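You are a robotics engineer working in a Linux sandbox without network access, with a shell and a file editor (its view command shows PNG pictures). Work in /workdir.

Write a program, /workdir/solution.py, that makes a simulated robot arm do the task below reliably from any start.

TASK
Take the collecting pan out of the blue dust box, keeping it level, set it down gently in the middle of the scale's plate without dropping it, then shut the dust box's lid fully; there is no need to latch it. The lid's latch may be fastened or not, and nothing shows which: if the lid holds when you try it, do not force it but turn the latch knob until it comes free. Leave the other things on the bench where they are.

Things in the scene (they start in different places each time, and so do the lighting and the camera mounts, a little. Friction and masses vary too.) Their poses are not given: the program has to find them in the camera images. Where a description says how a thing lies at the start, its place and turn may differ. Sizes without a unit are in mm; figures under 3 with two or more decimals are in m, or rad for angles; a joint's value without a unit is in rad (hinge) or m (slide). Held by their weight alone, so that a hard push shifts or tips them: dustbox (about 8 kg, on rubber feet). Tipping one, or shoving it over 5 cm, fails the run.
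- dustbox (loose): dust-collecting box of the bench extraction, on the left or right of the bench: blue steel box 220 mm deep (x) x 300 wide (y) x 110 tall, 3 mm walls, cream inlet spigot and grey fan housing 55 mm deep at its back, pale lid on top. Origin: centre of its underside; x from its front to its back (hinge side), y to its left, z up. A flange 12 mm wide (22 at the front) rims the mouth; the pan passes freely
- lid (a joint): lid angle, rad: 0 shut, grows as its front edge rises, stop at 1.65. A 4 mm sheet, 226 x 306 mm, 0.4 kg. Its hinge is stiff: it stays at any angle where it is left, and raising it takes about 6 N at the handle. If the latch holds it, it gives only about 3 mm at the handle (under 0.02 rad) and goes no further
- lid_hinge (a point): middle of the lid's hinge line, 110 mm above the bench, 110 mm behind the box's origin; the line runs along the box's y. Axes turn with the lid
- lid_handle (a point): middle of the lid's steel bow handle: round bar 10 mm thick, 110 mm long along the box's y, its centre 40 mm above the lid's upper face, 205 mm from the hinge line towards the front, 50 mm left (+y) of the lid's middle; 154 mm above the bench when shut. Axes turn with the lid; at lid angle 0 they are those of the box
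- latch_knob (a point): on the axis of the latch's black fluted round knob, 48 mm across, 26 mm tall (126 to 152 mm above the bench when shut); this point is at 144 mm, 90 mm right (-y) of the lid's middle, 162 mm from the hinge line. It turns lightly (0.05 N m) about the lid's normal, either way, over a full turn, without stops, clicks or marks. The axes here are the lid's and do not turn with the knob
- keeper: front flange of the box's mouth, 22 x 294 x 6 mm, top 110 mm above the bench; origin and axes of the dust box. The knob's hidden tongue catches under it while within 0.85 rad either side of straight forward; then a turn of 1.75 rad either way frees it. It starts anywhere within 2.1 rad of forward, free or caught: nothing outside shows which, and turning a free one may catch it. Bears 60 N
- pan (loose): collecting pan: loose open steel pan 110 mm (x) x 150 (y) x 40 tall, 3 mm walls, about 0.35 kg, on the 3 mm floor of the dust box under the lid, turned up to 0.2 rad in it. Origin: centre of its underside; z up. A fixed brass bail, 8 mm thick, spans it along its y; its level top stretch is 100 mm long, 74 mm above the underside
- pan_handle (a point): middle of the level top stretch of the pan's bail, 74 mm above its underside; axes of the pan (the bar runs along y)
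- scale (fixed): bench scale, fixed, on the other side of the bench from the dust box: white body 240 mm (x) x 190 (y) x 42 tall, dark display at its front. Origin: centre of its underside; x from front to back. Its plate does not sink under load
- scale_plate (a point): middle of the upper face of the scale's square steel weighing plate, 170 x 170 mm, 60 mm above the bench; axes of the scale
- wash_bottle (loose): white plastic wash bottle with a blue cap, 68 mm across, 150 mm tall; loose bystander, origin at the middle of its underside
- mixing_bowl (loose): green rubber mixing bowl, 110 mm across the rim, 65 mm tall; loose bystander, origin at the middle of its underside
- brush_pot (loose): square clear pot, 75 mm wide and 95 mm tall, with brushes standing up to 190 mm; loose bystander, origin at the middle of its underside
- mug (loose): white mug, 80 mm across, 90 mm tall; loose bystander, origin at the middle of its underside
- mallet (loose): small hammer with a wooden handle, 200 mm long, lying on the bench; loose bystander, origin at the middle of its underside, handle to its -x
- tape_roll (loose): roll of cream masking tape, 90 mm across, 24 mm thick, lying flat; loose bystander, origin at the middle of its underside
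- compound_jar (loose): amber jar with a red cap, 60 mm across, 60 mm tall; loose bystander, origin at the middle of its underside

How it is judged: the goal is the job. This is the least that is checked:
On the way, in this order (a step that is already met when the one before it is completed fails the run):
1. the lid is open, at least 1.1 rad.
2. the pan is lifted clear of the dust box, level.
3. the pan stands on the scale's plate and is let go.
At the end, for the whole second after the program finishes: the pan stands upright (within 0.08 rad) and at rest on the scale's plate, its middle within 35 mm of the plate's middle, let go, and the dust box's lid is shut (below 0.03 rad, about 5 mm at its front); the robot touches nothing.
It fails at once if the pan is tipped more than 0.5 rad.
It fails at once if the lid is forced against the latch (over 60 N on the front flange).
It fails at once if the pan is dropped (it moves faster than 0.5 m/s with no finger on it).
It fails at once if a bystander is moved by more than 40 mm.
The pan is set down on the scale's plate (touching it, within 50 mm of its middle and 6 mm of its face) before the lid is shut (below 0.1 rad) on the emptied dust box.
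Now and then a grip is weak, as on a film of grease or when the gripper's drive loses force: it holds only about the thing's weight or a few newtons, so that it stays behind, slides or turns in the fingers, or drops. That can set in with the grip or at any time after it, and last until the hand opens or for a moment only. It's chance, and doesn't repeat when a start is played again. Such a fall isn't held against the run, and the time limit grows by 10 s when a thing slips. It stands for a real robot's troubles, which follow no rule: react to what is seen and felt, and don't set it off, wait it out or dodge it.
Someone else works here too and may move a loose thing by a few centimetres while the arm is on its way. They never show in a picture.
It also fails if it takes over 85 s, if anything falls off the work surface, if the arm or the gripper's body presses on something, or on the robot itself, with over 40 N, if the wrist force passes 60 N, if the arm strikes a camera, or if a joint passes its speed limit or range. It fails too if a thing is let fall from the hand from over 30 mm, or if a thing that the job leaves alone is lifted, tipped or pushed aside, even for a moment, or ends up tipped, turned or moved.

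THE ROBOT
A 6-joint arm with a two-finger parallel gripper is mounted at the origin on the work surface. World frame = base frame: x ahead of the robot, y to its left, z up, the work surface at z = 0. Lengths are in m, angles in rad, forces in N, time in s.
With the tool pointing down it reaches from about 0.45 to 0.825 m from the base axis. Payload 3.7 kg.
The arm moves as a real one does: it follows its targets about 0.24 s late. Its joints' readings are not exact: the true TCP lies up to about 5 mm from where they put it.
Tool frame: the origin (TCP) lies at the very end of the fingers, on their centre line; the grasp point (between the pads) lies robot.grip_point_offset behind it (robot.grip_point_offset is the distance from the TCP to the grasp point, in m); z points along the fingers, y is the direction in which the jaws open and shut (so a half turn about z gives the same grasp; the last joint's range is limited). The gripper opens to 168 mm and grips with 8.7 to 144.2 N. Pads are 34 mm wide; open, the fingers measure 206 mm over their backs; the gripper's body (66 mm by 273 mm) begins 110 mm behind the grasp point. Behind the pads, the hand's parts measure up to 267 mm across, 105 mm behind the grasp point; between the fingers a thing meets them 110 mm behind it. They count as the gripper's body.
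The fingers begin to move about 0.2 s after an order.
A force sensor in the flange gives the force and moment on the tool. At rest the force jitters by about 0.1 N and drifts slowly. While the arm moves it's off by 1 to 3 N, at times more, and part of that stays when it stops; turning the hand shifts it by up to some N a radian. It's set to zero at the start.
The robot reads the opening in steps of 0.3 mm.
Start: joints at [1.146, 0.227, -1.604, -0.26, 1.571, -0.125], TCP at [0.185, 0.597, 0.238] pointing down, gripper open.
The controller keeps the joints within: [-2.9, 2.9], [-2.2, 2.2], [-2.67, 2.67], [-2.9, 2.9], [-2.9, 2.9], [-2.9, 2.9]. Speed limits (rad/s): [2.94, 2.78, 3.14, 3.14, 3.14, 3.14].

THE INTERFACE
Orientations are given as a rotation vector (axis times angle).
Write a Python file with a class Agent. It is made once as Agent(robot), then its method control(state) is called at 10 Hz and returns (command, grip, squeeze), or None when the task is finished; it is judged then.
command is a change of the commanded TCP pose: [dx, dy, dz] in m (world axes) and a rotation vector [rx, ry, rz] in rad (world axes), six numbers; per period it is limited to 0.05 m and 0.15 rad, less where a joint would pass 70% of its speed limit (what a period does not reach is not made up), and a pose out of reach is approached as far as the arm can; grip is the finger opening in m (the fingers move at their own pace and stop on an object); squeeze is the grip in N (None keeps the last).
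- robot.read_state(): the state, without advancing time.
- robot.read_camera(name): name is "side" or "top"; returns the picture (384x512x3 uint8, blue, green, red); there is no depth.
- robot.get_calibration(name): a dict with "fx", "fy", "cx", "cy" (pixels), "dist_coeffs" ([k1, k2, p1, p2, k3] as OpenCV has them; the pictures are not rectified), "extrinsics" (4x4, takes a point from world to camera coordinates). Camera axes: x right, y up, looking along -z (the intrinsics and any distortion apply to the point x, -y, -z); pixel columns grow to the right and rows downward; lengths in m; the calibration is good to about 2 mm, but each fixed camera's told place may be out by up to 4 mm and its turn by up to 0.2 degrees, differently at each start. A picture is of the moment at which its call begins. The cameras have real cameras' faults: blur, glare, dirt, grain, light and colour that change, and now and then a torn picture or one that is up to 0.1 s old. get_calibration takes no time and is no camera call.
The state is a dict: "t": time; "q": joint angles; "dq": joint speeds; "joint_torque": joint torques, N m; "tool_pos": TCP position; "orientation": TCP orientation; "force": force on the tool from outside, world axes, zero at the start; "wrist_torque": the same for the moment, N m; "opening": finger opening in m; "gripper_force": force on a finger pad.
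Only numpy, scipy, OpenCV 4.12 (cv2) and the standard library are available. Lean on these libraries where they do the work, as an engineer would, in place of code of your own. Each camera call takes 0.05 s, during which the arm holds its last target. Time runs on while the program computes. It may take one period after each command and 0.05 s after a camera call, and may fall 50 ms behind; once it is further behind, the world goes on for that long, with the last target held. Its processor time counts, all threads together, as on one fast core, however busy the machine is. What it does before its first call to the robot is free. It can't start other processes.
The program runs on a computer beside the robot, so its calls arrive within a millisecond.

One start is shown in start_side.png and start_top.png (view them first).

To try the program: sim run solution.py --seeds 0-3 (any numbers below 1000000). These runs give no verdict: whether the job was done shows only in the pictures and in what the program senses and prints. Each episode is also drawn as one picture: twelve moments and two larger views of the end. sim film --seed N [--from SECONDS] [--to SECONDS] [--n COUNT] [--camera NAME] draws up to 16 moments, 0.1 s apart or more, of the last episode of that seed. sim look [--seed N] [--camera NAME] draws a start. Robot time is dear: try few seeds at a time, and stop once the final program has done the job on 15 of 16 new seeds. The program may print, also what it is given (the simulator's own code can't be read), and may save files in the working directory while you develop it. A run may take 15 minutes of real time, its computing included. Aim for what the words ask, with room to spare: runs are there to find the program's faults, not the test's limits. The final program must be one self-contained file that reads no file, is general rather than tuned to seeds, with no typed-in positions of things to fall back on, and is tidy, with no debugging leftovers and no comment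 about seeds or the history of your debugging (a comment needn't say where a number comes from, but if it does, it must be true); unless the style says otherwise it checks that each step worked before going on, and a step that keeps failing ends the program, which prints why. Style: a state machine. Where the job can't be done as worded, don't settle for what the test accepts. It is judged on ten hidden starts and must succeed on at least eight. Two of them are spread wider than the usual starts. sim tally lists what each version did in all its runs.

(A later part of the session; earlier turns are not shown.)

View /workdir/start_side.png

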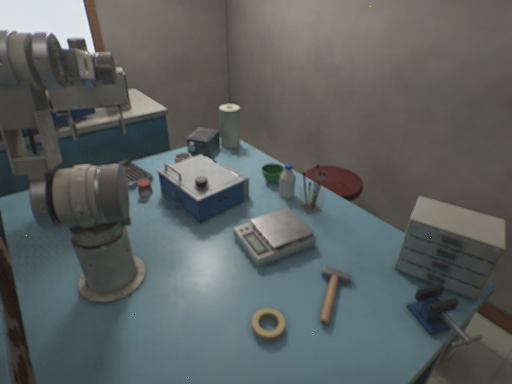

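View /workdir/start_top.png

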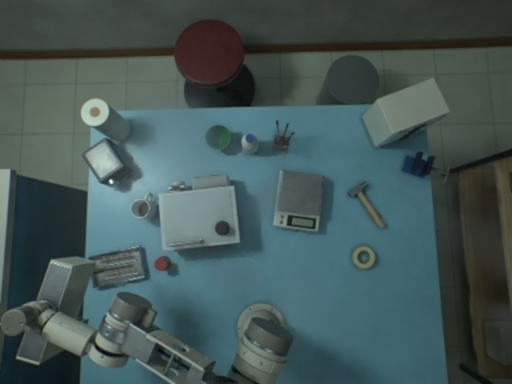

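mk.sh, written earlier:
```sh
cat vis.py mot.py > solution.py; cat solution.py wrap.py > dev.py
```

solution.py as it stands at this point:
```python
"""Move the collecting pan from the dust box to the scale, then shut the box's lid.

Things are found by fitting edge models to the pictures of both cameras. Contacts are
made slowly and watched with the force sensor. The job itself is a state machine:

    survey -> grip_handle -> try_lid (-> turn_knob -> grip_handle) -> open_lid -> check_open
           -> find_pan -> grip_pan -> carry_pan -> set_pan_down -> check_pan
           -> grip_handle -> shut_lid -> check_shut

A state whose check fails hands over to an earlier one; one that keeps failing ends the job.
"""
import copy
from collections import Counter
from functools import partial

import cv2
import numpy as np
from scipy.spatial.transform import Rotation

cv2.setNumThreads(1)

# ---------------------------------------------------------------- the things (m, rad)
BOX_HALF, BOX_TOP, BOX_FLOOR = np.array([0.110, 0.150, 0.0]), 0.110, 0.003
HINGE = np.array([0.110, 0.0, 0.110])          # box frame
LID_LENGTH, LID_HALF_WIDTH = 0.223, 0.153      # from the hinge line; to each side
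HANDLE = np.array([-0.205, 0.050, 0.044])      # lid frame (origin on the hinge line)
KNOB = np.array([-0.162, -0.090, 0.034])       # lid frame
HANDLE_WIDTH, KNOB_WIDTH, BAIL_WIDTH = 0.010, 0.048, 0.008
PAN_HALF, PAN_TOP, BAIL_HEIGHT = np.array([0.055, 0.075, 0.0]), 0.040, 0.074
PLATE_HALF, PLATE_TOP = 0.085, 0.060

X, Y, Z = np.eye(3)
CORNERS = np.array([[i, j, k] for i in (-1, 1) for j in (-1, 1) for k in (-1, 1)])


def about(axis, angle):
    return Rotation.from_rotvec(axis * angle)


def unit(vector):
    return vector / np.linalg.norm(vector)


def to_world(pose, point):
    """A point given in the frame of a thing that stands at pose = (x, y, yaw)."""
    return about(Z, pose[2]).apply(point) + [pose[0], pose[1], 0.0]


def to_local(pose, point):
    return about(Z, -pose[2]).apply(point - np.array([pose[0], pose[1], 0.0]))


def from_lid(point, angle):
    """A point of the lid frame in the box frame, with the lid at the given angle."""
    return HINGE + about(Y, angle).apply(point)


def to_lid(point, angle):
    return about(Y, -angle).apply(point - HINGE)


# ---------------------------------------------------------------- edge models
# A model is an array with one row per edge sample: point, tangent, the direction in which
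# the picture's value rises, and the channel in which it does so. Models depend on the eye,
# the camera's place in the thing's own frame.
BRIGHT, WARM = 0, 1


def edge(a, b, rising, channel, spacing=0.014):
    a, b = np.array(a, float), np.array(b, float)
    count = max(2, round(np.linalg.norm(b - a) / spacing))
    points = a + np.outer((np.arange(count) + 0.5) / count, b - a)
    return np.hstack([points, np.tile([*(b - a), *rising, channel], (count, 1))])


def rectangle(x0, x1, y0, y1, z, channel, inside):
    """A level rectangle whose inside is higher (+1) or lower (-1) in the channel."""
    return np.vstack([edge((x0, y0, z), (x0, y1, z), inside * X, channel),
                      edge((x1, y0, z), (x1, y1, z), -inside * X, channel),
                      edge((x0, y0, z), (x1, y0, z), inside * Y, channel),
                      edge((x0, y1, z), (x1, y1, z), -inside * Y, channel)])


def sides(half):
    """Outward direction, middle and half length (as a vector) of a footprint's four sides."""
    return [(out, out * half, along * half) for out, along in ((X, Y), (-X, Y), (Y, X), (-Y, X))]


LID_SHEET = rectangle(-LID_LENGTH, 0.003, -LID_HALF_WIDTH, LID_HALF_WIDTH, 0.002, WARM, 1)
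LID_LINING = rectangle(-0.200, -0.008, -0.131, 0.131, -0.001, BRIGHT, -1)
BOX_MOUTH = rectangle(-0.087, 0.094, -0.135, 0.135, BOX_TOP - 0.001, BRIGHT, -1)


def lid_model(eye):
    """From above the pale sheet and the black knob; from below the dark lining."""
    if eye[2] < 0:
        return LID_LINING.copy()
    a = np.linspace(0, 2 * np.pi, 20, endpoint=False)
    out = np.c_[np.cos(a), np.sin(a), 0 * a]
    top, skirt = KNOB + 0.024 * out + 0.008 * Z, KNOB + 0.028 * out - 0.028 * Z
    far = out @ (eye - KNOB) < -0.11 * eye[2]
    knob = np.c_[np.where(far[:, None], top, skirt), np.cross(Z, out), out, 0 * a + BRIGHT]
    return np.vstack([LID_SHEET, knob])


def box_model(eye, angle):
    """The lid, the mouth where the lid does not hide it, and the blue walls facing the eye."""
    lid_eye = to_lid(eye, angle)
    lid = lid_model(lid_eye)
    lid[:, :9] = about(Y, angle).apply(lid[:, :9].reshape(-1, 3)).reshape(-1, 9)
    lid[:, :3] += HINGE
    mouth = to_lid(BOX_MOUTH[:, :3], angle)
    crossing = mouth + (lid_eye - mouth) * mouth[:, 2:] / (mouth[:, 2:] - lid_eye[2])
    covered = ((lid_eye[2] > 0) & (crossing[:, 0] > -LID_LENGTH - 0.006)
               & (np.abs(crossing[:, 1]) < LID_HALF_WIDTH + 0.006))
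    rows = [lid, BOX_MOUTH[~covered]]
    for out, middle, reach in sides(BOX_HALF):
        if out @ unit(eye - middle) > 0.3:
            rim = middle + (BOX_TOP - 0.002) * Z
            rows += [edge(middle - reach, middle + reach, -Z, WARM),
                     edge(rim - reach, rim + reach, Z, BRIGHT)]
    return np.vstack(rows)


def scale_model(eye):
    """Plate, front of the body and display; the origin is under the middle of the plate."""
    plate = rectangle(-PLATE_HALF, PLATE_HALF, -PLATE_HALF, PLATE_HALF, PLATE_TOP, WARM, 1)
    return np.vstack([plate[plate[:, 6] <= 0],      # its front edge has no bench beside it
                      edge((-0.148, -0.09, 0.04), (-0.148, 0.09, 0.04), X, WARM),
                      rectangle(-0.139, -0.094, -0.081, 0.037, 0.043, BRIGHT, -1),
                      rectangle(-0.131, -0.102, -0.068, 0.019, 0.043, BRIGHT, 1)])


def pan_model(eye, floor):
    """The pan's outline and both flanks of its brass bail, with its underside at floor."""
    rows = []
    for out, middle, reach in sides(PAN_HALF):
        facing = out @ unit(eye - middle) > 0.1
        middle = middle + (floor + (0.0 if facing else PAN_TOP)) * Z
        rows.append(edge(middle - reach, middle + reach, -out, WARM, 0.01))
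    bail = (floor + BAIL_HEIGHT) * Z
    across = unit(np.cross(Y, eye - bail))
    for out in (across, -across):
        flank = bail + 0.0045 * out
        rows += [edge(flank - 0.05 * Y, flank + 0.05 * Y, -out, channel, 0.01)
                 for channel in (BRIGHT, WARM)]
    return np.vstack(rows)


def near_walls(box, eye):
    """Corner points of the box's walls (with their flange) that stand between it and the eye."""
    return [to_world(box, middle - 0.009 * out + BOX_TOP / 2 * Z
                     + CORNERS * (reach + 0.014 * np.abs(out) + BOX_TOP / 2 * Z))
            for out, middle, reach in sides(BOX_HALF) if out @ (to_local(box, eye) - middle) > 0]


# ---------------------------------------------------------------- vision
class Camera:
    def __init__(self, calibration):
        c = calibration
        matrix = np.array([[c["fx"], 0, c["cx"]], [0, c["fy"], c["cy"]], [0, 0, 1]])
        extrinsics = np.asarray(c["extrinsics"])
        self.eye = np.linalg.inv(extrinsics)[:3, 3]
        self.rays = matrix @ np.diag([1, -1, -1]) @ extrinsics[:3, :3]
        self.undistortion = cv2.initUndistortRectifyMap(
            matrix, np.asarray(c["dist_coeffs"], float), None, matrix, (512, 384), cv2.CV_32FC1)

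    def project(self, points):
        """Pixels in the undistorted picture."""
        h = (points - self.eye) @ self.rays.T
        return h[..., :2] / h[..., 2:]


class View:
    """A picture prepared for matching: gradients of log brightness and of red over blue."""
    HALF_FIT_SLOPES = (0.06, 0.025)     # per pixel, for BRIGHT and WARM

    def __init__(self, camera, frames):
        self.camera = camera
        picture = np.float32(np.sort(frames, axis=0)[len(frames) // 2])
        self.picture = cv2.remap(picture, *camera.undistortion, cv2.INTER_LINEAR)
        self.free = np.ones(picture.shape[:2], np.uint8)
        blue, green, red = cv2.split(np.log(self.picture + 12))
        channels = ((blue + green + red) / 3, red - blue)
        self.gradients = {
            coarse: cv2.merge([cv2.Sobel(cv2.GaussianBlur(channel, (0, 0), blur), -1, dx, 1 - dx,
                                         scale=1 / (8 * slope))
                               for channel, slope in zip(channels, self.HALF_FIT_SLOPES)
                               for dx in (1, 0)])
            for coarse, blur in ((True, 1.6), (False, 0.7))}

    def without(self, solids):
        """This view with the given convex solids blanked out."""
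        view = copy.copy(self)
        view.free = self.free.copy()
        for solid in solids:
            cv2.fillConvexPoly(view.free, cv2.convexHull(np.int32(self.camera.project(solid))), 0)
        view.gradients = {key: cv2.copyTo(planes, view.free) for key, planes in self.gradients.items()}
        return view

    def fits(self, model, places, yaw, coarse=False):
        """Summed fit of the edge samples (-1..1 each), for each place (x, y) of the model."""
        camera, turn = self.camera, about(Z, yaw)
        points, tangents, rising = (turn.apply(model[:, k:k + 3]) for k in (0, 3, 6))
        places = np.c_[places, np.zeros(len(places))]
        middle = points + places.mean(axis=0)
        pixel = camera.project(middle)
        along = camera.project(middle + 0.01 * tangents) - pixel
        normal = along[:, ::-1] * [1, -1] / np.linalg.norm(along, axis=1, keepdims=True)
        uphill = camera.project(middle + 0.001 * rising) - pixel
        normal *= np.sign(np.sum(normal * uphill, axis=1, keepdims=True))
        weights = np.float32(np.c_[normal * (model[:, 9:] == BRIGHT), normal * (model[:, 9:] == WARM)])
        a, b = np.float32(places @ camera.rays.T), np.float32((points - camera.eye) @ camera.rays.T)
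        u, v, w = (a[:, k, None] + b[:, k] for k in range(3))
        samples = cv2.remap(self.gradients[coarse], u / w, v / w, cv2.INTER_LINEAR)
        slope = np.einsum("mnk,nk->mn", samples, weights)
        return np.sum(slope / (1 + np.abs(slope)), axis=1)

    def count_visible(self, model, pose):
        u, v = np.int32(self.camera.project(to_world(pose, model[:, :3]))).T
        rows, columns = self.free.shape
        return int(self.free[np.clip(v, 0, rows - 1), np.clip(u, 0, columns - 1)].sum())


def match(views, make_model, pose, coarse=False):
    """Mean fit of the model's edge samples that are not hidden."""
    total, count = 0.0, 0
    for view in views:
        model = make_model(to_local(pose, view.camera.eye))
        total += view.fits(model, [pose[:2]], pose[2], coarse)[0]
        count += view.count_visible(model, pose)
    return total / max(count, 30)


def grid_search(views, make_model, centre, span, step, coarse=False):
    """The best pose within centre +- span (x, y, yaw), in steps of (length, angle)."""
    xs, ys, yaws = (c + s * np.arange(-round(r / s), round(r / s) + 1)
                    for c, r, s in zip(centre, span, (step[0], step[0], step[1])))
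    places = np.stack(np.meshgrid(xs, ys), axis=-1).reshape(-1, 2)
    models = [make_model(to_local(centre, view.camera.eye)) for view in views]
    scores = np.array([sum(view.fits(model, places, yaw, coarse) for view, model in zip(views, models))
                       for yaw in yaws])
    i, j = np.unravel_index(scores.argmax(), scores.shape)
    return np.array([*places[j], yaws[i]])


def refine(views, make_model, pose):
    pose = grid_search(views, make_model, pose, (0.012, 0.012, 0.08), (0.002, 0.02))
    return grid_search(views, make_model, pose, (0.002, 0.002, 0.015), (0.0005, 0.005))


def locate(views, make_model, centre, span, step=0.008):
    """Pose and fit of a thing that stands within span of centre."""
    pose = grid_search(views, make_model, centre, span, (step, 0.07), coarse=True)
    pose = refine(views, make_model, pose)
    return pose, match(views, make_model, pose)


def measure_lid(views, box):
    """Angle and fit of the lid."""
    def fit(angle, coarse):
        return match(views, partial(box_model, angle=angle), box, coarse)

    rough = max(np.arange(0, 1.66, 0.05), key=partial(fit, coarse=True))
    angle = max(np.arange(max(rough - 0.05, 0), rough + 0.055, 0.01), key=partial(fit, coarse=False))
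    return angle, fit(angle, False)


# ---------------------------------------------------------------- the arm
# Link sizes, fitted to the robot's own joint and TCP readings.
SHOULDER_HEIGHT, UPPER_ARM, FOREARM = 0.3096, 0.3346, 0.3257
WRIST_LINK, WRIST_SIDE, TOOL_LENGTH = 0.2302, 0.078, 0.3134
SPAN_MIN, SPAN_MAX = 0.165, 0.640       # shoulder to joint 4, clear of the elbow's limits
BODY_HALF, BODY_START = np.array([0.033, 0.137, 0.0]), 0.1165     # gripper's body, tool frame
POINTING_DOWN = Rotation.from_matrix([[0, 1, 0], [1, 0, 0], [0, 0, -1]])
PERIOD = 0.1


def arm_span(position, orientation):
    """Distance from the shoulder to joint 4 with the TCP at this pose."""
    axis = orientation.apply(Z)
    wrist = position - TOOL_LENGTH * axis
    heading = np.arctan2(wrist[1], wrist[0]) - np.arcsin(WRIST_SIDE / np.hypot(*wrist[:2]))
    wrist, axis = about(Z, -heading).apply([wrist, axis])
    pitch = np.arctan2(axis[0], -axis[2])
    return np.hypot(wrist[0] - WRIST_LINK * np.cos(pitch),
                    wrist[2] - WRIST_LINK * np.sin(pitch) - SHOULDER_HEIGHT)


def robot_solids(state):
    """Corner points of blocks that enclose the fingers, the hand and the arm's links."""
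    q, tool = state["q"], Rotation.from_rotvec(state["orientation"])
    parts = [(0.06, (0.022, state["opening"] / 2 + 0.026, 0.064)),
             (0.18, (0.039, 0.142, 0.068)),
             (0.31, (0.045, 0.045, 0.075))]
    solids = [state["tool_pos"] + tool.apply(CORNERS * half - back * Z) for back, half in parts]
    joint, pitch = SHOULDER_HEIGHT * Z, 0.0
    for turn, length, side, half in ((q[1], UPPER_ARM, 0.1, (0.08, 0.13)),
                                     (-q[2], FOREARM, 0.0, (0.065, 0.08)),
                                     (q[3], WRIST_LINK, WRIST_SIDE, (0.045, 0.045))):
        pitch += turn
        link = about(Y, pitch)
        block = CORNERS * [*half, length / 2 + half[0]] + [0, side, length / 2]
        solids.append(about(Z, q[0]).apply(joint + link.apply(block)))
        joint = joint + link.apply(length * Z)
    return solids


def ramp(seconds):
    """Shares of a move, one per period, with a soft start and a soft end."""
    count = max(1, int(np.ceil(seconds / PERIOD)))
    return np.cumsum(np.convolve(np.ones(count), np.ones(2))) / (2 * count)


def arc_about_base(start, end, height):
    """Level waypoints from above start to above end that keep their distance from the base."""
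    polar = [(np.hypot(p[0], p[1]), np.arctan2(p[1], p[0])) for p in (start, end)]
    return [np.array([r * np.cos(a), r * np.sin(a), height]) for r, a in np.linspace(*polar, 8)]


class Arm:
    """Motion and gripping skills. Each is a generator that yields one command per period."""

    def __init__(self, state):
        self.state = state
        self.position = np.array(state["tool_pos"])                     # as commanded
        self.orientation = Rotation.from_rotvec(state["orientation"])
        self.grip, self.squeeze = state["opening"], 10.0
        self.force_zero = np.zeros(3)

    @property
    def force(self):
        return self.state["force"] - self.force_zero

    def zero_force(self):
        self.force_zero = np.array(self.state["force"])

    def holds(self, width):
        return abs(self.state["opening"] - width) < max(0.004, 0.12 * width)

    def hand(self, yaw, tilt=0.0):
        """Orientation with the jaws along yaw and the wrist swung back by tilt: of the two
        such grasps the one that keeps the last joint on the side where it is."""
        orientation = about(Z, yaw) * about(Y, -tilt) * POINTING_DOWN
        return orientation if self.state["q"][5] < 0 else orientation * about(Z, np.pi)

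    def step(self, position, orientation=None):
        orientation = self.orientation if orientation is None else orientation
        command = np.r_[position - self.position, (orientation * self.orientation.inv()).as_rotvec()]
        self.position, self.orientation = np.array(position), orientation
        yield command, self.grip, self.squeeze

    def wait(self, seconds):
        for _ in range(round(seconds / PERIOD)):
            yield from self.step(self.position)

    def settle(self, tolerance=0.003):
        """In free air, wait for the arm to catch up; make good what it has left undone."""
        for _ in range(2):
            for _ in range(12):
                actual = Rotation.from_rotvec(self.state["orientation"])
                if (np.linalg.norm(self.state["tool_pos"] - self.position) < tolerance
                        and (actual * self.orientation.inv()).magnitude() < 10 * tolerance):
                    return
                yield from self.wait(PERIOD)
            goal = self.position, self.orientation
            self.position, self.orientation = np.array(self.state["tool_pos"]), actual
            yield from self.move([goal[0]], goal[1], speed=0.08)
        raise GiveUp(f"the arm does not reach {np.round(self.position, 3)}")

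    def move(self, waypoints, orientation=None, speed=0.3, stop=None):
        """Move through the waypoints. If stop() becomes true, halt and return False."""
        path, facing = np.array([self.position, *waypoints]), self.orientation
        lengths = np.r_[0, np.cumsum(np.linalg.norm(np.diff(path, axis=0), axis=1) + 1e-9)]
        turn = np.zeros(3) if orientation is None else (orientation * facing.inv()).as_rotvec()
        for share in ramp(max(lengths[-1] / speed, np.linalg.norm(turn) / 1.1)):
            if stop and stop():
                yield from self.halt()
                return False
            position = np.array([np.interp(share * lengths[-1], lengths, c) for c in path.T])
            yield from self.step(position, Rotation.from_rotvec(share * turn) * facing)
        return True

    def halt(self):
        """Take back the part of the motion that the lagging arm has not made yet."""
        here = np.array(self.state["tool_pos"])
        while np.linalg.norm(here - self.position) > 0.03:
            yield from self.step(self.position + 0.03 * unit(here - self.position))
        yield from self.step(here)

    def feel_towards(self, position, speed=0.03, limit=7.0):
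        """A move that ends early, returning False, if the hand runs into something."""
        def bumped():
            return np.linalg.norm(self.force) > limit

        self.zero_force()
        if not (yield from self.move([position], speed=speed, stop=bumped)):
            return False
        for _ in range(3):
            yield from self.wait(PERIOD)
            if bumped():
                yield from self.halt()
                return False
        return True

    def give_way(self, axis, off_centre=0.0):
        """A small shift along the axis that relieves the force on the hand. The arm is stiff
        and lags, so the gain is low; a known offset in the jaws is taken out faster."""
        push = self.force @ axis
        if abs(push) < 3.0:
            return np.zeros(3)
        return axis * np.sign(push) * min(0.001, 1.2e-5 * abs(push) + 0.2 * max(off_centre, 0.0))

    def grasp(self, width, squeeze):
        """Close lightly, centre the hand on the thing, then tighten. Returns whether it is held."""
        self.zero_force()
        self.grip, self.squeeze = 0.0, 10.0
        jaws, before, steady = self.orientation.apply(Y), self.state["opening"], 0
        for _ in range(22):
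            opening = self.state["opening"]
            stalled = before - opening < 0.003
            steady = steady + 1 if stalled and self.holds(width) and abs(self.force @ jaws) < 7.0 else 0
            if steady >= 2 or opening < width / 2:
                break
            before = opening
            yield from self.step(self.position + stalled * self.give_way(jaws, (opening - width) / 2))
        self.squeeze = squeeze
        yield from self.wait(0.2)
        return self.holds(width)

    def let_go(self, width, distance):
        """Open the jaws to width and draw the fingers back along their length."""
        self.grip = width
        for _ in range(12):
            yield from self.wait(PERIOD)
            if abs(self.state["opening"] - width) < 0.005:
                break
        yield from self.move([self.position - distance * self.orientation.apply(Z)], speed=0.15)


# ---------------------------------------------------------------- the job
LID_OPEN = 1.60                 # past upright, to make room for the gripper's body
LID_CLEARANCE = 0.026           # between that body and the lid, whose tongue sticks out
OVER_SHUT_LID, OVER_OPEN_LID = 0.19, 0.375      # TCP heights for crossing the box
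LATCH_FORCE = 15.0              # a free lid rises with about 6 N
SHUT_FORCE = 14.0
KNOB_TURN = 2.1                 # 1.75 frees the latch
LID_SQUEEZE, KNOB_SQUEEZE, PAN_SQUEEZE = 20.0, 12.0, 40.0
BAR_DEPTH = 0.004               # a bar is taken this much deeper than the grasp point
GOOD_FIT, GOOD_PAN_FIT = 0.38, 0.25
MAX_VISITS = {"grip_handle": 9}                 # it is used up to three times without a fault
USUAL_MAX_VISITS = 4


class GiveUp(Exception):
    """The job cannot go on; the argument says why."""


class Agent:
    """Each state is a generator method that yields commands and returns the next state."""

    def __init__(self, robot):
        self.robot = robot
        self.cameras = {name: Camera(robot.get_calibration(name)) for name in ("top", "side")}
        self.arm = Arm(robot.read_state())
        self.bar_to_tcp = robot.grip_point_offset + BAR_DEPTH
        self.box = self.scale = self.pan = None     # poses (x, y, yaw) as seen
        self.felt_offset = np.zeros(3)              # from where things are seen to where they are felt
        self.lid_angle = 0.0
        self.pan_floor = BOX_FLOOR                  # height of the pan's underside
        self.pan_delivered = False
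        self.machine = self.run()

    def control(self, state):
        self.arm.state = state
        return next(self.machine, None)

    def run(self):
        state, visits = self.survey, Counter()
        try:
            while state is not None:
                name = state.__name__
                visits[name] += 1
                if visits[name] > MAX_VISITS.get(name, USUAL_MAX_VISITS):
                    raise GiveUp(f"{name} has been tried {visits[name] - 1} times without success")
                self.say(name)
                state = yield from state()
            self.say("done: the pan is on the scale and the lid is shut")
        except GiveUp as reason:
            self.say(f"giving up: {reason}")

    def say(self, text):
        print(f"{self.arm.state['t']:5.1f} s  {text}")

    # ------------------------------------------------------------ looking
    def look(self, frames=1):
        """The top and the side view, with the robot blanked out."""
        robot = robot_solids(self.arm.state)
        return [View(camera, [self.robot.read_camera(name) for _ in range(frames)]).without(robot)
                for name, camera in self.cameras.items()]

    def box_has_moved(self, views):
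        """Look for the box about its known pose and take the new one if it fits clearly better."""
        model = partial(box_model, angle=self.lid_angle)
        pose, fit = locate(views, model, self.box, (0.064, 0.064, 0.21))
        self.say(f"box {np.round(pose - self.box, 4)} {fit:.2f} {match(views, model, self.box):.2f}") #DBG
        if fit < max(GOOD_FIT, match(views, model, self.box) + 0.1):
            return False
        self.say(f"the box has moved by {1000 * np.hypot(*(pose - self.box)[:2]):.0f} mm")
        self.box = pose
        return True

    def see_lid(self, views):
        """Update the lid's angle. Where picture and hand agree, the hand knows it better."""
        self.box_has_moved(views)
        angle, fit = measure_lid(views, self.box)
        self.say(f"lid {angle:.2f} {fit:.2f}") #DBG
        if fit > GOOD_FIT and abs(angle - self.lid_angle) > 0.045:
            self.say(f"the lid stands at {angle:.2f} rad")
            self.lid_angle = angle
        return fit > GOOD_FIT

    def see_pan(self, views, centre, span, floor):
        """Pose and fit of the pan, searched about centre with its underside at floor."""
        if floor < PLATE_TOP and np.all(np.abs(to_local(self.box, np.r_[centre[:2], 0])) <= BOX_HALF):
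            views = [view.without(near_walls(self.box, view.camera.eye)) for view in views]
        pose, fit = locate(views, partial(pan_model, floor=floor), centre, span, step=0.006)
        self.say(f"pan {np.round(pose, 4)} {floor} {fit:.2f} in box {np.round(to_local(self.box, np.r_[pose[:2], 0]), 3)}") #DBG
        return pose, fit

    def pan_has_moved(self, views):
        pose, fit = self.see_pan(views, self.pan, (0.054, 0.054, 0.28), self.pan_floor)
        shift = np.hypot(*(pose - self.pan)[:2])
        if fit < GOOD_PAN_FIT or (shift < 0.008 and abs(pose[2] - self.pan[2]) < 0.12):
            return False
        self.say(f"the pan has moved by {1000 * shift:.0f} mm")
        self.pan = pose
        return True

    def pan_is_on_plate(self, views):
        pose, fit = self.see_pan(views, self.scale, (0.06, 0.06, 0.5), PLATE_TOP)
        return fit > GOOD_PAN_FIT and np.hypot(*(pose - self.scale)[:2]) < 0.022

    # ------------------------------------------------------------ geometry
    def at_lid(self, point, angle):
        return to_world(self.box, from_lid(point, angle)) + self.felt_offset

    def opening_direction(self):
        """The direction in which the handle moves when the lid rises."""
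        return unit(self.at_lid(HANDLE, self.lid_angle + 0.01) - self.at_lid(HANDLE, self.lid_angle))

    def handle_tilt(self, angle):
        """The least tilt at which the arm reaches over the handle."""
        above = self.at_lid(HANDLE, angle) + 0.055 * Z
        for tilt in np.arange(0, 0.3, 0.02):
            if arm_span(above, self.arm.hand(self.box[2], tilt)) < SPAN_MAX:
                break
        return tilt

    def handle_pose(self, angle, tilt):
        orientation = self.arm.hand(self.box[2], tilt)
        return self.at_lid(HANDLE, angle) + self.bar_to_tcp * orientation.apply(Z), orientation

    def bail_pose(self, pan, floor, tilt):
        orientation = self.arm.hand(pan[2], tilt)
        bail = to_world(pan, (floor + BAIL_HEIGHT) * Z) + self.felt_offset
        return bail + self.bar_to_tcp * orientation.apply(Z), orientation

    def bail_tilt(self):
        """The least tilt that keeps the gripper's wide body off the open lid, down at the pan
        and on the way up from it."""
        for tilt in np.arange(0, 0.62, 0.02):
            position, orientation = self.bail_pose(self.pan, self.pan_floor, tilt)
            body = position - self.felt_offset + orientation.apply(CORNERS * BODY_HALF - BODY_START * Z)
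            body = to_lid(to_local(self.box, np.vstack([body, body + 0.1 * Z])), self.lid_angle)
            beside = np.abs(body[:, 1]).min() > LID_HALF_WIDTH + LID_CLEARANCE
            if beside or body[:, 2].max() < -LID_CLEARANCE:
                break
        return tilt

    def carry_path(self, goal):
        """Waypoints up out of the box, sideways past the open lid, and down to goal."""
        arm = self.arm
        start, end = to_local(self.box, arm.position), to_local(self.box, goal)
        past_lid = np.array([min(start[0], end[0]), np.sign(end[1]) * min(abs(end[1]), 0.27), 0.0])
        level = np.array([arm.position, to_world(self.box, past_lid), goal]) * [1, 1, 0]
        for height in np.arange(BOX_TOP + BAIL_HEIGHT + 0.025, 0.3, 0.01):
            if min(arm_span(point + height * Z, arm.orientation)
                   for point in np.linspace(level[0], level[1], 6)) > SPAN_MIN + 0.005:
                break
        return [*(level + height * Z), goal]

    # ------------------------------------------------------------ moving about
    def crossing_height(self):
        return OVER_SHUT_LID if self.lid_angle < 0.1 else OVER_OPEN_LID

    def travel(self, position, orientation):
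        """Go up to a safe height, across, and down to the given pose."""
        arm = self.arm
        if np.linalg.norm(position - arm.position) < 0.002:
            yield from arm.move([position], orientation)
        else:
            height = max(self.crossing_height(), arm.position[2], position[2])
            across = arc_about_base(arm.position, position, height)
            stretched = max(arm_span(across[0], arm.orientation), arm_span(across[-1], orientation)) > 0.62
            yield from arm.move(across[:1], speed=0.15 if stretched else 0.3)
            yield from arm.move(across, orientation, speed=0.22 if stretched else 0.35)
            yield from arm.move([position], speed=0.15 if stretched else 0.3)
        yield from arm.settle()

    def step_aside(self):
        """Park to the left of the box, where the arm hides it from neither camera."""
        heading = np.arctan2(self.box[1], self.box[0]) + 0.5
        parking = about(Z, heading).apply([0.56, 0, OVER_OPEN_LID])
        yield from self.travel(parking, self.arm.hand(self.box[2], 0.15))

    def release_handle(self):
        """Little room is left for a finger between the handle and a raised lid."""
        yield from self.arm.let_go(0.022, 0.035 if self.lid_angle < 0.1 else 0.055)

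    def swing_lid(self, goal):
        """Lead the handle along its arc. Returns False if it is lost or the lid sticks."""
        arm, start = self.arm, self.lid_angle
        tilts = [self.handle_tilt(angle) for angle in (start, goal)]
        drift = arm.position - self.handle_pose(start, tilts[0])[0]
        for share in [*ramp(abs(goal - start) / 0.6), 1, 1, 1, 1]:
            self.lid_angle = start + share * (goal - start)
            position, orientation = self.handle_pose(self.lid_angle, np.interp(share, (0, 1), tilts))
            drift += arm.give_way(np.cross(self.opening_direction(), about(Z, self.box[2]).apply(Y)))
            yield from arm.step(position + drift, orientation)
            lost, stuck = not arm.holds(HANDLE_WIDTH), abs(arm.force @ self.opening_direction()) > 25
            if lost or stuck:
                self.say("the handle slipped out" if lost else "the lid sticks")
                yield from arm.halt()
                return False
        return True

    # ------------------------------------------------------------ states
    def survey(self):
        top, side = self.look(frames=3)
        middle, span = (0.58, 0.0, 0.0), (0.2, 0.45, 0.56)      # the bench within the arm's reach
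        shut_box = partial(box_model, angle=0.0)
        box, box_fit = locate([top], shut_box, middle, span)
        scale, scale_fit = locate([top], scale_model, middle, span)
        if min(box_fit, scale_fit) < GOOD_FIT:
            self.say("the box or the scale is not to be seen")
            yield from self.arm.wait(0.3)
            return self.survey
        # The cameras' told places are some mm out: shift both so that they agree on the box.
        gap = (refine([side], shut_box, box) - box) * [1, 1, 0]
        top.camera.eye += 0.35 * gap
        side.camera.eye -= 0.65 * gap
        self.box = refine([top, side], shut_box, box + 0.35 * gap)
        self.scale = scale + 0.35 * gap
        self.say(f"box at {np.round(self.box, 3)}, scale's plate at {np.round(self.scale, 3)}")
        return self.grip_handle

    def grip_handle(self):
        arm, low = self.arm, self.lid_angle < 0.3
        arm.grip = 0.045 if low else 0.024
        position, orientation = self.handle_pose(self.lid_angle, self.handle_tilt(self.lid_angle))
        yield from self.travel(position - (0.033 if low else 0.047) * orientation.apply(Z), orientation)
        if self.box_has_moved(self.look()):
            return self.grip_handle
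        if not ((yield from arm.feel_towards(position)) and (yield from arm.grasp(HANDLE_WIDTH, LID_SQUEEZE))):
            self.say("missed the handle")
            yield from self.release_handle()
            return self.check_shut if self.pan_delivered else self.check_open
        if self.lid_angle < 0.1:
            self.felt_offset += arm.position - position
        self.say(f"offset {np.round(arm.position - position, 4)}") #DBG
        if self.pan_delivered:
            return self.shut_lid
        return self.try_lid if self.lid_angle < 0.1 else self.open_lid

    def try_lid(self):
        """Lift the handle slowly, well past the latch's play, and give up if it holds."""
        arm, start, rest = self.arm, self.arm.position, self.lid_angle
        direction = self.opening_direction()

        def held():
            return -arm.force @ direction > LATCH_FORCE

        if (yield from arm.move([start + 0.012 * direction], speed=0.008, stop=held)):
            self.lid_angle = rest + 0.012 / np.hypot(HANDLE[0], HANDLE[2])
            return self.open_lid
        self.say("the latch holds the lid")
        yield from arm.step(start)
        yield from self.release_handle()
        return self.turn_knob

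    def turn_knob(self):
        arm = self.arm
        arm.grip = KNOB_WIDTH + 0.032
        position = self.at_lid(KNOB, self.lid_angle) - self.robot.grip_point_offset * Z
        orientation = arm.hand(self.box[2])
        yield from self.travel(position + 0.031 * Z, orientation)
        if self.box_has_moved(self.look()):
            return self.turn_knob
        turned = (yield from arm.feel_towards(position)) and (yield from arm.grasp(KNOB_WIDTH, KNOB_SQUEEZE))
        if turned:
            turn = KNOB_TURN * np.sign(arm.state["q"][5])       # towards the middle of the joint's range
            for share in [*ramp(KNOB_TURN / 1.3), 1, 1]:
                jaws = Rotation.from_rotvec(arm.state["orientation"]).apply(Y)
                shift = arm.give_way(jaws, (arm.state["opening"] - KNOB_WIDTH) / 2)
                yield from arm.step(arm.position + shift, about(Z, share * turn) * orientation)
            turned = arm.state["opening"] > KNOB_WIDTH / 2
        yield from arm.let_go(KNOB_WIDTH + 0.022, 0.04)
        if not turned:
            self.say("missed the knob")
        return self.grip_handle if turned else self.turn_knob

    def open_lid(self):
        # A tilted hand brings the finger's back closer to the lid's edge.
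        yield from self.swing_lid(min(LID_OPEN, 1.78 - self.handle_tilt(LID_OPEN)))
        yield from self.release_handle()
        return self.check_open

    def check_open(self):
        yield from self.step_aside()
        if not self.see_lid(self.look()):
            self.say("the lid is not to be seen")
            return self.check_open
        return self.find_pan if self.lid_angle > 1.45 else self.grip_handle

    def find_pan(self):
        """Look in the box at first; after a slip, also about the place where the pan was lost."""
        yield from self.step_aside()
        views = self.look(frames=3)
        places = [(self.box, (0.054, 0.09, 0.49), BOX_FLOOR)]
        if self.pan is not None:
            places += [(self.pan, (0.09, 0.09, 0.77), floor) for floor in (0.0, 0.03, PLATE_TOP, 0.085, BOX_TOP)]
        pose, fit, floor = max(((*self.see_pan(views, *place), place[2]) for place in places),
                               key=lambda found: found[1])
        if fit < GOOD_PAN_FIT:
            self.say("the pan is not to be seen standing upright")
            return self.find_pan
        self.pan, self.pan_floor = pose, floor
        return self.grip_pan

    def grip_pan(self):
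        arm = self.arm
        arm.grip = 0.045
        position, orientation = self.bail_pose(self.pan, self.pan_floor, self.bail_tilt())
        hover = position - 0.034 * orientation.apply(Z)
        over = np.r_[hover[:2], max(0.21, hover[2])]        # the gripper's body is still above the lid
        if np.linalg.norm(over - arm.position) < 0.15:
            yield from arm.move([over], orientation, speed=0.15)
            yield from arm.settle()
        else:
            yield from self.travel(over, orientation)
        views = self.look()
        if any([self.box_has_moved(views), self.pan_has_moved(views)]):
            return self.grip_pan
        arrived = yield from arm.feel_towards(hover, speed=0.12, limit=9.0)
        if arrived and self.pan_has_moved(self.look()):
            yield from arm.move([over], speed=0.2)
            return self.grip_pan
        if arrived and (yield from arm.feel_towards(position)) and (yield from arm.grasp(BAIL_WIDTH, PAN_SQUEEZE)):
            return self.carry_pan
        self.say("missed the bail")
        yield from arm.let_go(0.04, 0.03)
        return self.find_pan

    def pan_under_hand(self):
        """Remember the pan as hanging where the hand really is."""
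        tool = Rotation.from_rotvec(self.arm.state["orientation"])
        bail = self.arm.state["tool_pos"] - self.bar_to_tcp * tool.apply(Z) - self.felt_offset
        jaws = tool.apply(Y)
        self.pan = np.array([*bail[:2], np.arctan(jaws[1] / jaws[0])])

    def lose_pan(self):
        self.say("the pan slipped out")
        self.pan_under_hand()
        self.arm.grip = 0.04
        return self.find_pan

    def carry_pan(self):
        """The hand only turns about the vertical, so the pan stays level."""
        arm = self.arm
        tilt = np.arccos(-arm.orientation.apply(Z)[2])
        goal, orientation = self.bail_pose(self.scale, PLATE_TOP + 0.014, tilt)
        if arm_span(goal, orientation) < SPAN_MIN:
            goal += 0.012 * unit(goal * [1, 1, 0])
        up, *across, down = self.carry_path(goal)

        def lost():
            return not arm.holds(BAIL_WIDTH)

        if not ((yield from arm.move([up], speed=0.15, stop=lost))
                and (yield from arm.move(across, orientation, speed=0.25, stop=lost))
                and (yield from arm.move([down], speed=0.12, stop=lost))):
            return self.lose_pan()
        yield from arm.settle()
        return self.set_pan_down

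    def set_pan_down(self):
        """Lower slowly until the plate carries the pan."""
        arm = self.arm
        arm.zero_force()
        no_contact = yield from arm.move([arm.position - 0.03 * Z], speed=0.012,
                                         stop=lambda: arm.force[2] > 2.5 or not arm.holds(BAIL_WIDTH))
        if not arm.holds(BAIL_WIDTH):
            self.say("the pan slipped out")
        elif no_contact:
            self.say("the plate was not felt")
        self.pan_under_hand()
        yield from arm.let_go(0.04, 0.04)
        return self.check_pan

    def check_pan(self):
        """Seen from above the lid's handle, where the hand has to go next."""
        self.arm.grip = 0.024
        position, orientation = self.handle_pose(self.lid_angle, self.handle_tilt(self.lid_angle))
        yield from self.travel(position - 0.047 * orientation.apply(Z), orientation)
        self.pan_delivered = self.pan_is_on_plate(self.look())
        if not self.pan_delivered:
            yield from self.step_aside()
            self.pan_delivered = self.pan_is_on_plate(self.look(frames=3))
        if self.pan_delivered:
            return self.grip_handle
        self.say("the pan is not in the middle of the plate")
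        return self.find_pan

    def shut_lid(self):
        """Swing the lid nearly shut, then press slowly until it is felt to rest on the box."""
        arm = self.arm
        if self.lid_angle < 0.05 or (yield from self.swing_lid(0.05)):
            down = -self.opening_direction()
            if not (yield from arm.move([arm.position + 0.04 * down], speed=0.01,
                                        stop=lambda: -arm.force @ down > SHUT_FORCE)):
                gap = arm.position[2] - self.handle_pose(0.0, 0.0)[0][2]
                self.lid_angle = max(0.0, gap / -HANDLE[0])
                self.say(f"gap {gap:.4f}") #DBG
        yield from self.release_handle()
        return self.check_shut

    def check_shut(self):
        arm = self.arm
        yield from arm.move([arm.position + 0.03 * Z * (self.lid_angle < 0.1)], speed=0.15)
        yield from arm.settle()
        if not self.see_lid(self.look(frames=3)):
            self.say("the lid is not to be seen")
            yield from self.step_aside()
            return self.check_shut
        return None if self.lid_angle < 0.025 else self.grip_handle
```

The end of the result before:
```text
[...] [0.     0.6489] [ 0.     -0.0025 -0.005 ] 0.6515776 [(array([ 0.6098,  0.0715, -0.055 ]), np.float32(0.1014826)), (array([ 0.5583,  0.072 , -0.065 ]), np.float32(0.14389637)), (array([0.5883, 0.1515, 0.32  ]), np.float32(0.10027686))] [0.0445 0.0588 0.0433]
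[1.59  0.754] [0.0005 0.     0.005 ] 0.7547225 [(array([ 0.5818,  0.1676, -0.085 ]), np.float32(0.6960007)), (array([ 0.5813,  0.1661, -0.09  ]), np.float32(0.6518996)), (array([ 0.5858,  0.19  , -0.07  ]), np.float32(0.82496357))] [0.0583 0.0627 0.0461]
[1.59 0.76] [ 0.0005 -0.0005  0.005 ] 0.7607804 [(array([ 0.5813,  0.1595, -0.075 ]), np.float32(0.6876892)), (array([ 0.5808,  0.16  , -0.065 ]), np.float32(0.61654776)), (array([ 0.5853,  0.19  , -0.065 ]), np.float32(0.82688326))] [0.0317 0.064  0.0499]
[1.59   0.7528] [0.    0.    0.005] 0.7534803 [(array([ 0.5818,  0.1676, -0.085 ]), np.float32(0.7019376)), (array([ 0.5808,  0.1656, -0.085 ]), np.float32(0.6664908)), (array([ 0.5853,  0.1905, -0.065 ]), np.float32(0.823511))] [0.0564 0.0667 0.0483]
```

```bash
cd /workdir; python3 - <<'E'
s=open('solution.py').read()
s=s.replace("0.38, 0.25","0.40, 0.33")
s=s.replace('''        self.box_has_moved(views)
        angle, fit = measure_lid(views, self.box)
''','''        angle, fit = measure_lid(views, self.box)
        known_box = self.box
        if self.box_has_moved(views):
            new_angle, new_fit = measure_lid(views, self.box)
            if new_fit > fit:
                angle, fit = new_angle, new_fit
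            else:
                self.box = known_box        # it was the lid that was not where it was thought to be
''')
open('solution.py','w').write(s)
E
sh mk.sh; sim run dev.py --seeds 0-2
```

```text
seed 0: ran (25.19 s, 0.49 s of it while the program computed)
  peaks (forces smoothed over 0.04 s; joint_speed as a share of its limit): {'wrist_N': 38.17, 'joint_speed': 0.35}
  printed:
    d/r12834.pk
      0.0 s  survey
      0.0 s  box at [ 0.476 -0.286 -0.12 ], scale's plate at [0.551 0.218 0.15 ]
      0.0 s  grip_handle
      4.6 s  box [ 0.     -0.0005  0.005 ] 0.67 0.67
      8.0 s  offset [ 0.0025 -0.0003  0.    ]
      8.0 s  try_lid
      9.7 s  open_lid
     13.6 s  check_open
     15.1 s  box [0.0015 0.0005 0.    ] 0.80 0.79
     15.1 s  lid 1.61 0.79
     15.1 s  find_pan
     15.4 s  pan [ 0.4868 -0.2636  0.02  ] 0.003 0.74 in box [0.008 0.023 0.   ]
     15.4 s  grip_pan
     17.8 s  box [ 0.0015 -0.0005  0.    ] 0.79 0.77
     17.8 s  pan [ 0.4872 -0.2536  0.025 ] 0.003 0.70 in box [0.007 0.033 0.   ]
     17.8 s  the pan has moved by 10 mm
     17.8 s  grip_pan
     18.3 s  box [0.0015 0.     0.    ] 0.79 0.78
     18.3 s  pan [ 0.4878 -0.2541  0.02  ] 0.003 0.71 in box [0.008 0.033 0.   ]
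     19.9 s  pan [ 0.4878 -0.2631  0.015 ] 0.003 0.83 in box [0.009 0.024 0.   ]
     19.9 s  the pan has moved by 10 mm
     20.7 s  grip_pan
     21.1 s  box [ 0.0015 -0.0005 -0.005 ] 0.79 0.77
     21.1 s  pan [ 0.4858 -0.2501  0.105 ] 0.003 0.69 in box [0.005 0.036 0.   ]
     21.1 s  the pan has moved by 13 mm
     21.1 s  grip_pan
     21.6 s  box [ 0.002   0.0005 -0.005 ] 0.79 0.78
     21.6 s  pan [ 0.4852 -0.2546  0.07  ] 0.003 0.72 in box [0.005 0.032 0.   ]
     23.1 s  pan [ 0.4882 -0.2786 -0.035 ] 0.003 0.85 in box [0.011 0.008 0.   ]
     23.1 s  the pan has moved by 29 mm
     23.9 s  giving up: grip_pan has been tried 4 times without success
seed 1: ran (42.48 s, 0.88 s of it while the program computed)
  peaks (forces smoothed over 0.04 s; joint_speed as a share of its limit): {'wrist_N': 31.12, 'joint_speed': 0.34}
  printed:
    d/r8319.pk
      0.0 s  survey
      0.0 s  box at [0.438 0.254 0.11 ], scale's plate at [ 0.537 -0.16  -0.03 ]
      0.0 s  grip_handle
      3.2 s  box [ 0.0005 -0.0005 -0.005 ] 0.67 0.67
      6.6 s  offset [0.0035 0.0004 0.    ]
      6.6 s  try_lid
      8.3 s  open_lid
     12.2 s  check_open
     14.0 s  box [ 0.0005 -0.003   0.    ] 0.70 0.69
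     14.0 s  lid 1.60 0.69
     14.0 s  find_pan
     14.3 s  pan [0.4249 0.2753 0.065 ] 0.003 0.68 in box [-0.011  0.023  0.   ]
     14.3 s  grip_pan
     16.8 s  box [ 0.     -0.0035  0.    ] 0.69 0.67
     16.8 s  pan [0.4249 0.2693 0.065 ] 0.003 0.68 in box [-0.012  0.017  0.   ]
     18.4 s  pan [0.4254 0.2688 0.025 ] 0.003 0.74 in box [-0.011  0.016  0.   ]
     21.1 s  carry_pan
     25.3 s  set_pan_down
     27.8 s  check_pan
     31.0 s  pan [ 0.5379 -0.1437 -0.025 ] 0.06 0.40 in box [ 0.055 -0.406  0.   ]
     31.0 s  grip_handle
     31.3 s  box [ 0.0005 -0.0045  0.    ] 0.69 0.67
     34.2 s  offset [0. 0. 0.]
     34.2 s  shut_lid
     39.5 s  gap -0.0041
     40.2 s  check_shut
     40.9 s  box [-0.001  -0.0005 -0.005 ] 0.67 0.67
     40.9 s  lid 0.00 0.67
     40.9 s  done: the pan is on the scale and the lid is shut
seed 2: ran (63.6 s, 0.5 s of it while the program computed)
  peaks (forces smoothed over 0.04 s; joint_speed as a share of its limit): {'wrist_N': 32.12, 'joint_speed': 0.4}
  printed:
    d/r25304.pk
      0.0 s  survey
      0.0 s  box at [ 0.57  -0.221 -0.1  ], scale's plate at [ 0.546  0.198 -0.27 ]
      0.0 s  grip_handle
      4.5 s  box [ 0.     -0.0005  0.    ] 0.68 0.68
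      7.8 s  offset [-0.0031  0.0003  0.    ]
      7.8 s  try_lid
      8.8 s  the latch holds the lid
      9.6 s  turn_knob
     10.9 s  box [-0.001   0.0015  0.01  ] 0.69 0.68
     16.2 s  grip_handle
     19.1 s  box [-0.0005 -0.0005  0.    ] 0.69 0.69
     21.6 s  offset [ 0.0001 -0.      0.    ]
     21.6 s  try_lid
     23.4 s  open_lid
     27.2 s  check_open
     29.6 s  box [0.001 0.001 0.   ] 0.79 0.79
     29.6 s  lid 1.61 0.79
     29.6 s  find_pan
     29.9 s  pan [ 0.5741 -0.2112 -0.155 ] 0.003 0.70 in box [0.004 0.01  0.   ]
     29.9 s  grip_pan
     32.4 s  box [ 0.001   0.0005 -0.005 ] 0.79 0.79
     32.4 s  pan [ 0.5746 -0.2078 -0.155 ] 0.003 0.73 in box [0.004 0.013 0.   ]
     33.9 s  pan [ 0.5741 -0.2112 -0.175 ] 0.003 0.79 in box [0.004 0.01  0.   ]
     36.5 s  carry_pan
     40.4 s  set_pan_down
     42.9 s  check_pan
     47.4 s  pan [ 0.5366  0.1753 -0.22  ] 0.06 0.38 in box [-0.072  0.391  0.   ]
     49.8 s  pan [ 0.5491  0.2088 -0.405 ] 0.06 0.36 in box [-0.063  0.425  0.   ]
     49.8 s  grip_handle
     52.6 s  box [0.001 0.001 0.   ] 0.78 0.78
     55.5 s  offset [0. 0. 0.]
     55.5 s  shut_lid
     60.6 s  gap -0.0019
     61.3 s  check_shut
     62.0 s  box [-0.0005  0.      0.    ] 0.67 0.68
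     62.0 s  lid 0.00 0.68
     62.0 s  done: the pan is on the scale and the lid is shut
seed 0 drawn, picture: /workdir/pics/film_16_0.png
seed 1 drawn, picture: /workdir/pics/film_16_1.png
seed 2 drawn, picture: /workdir/pics/film_16_2.png
3 run
```

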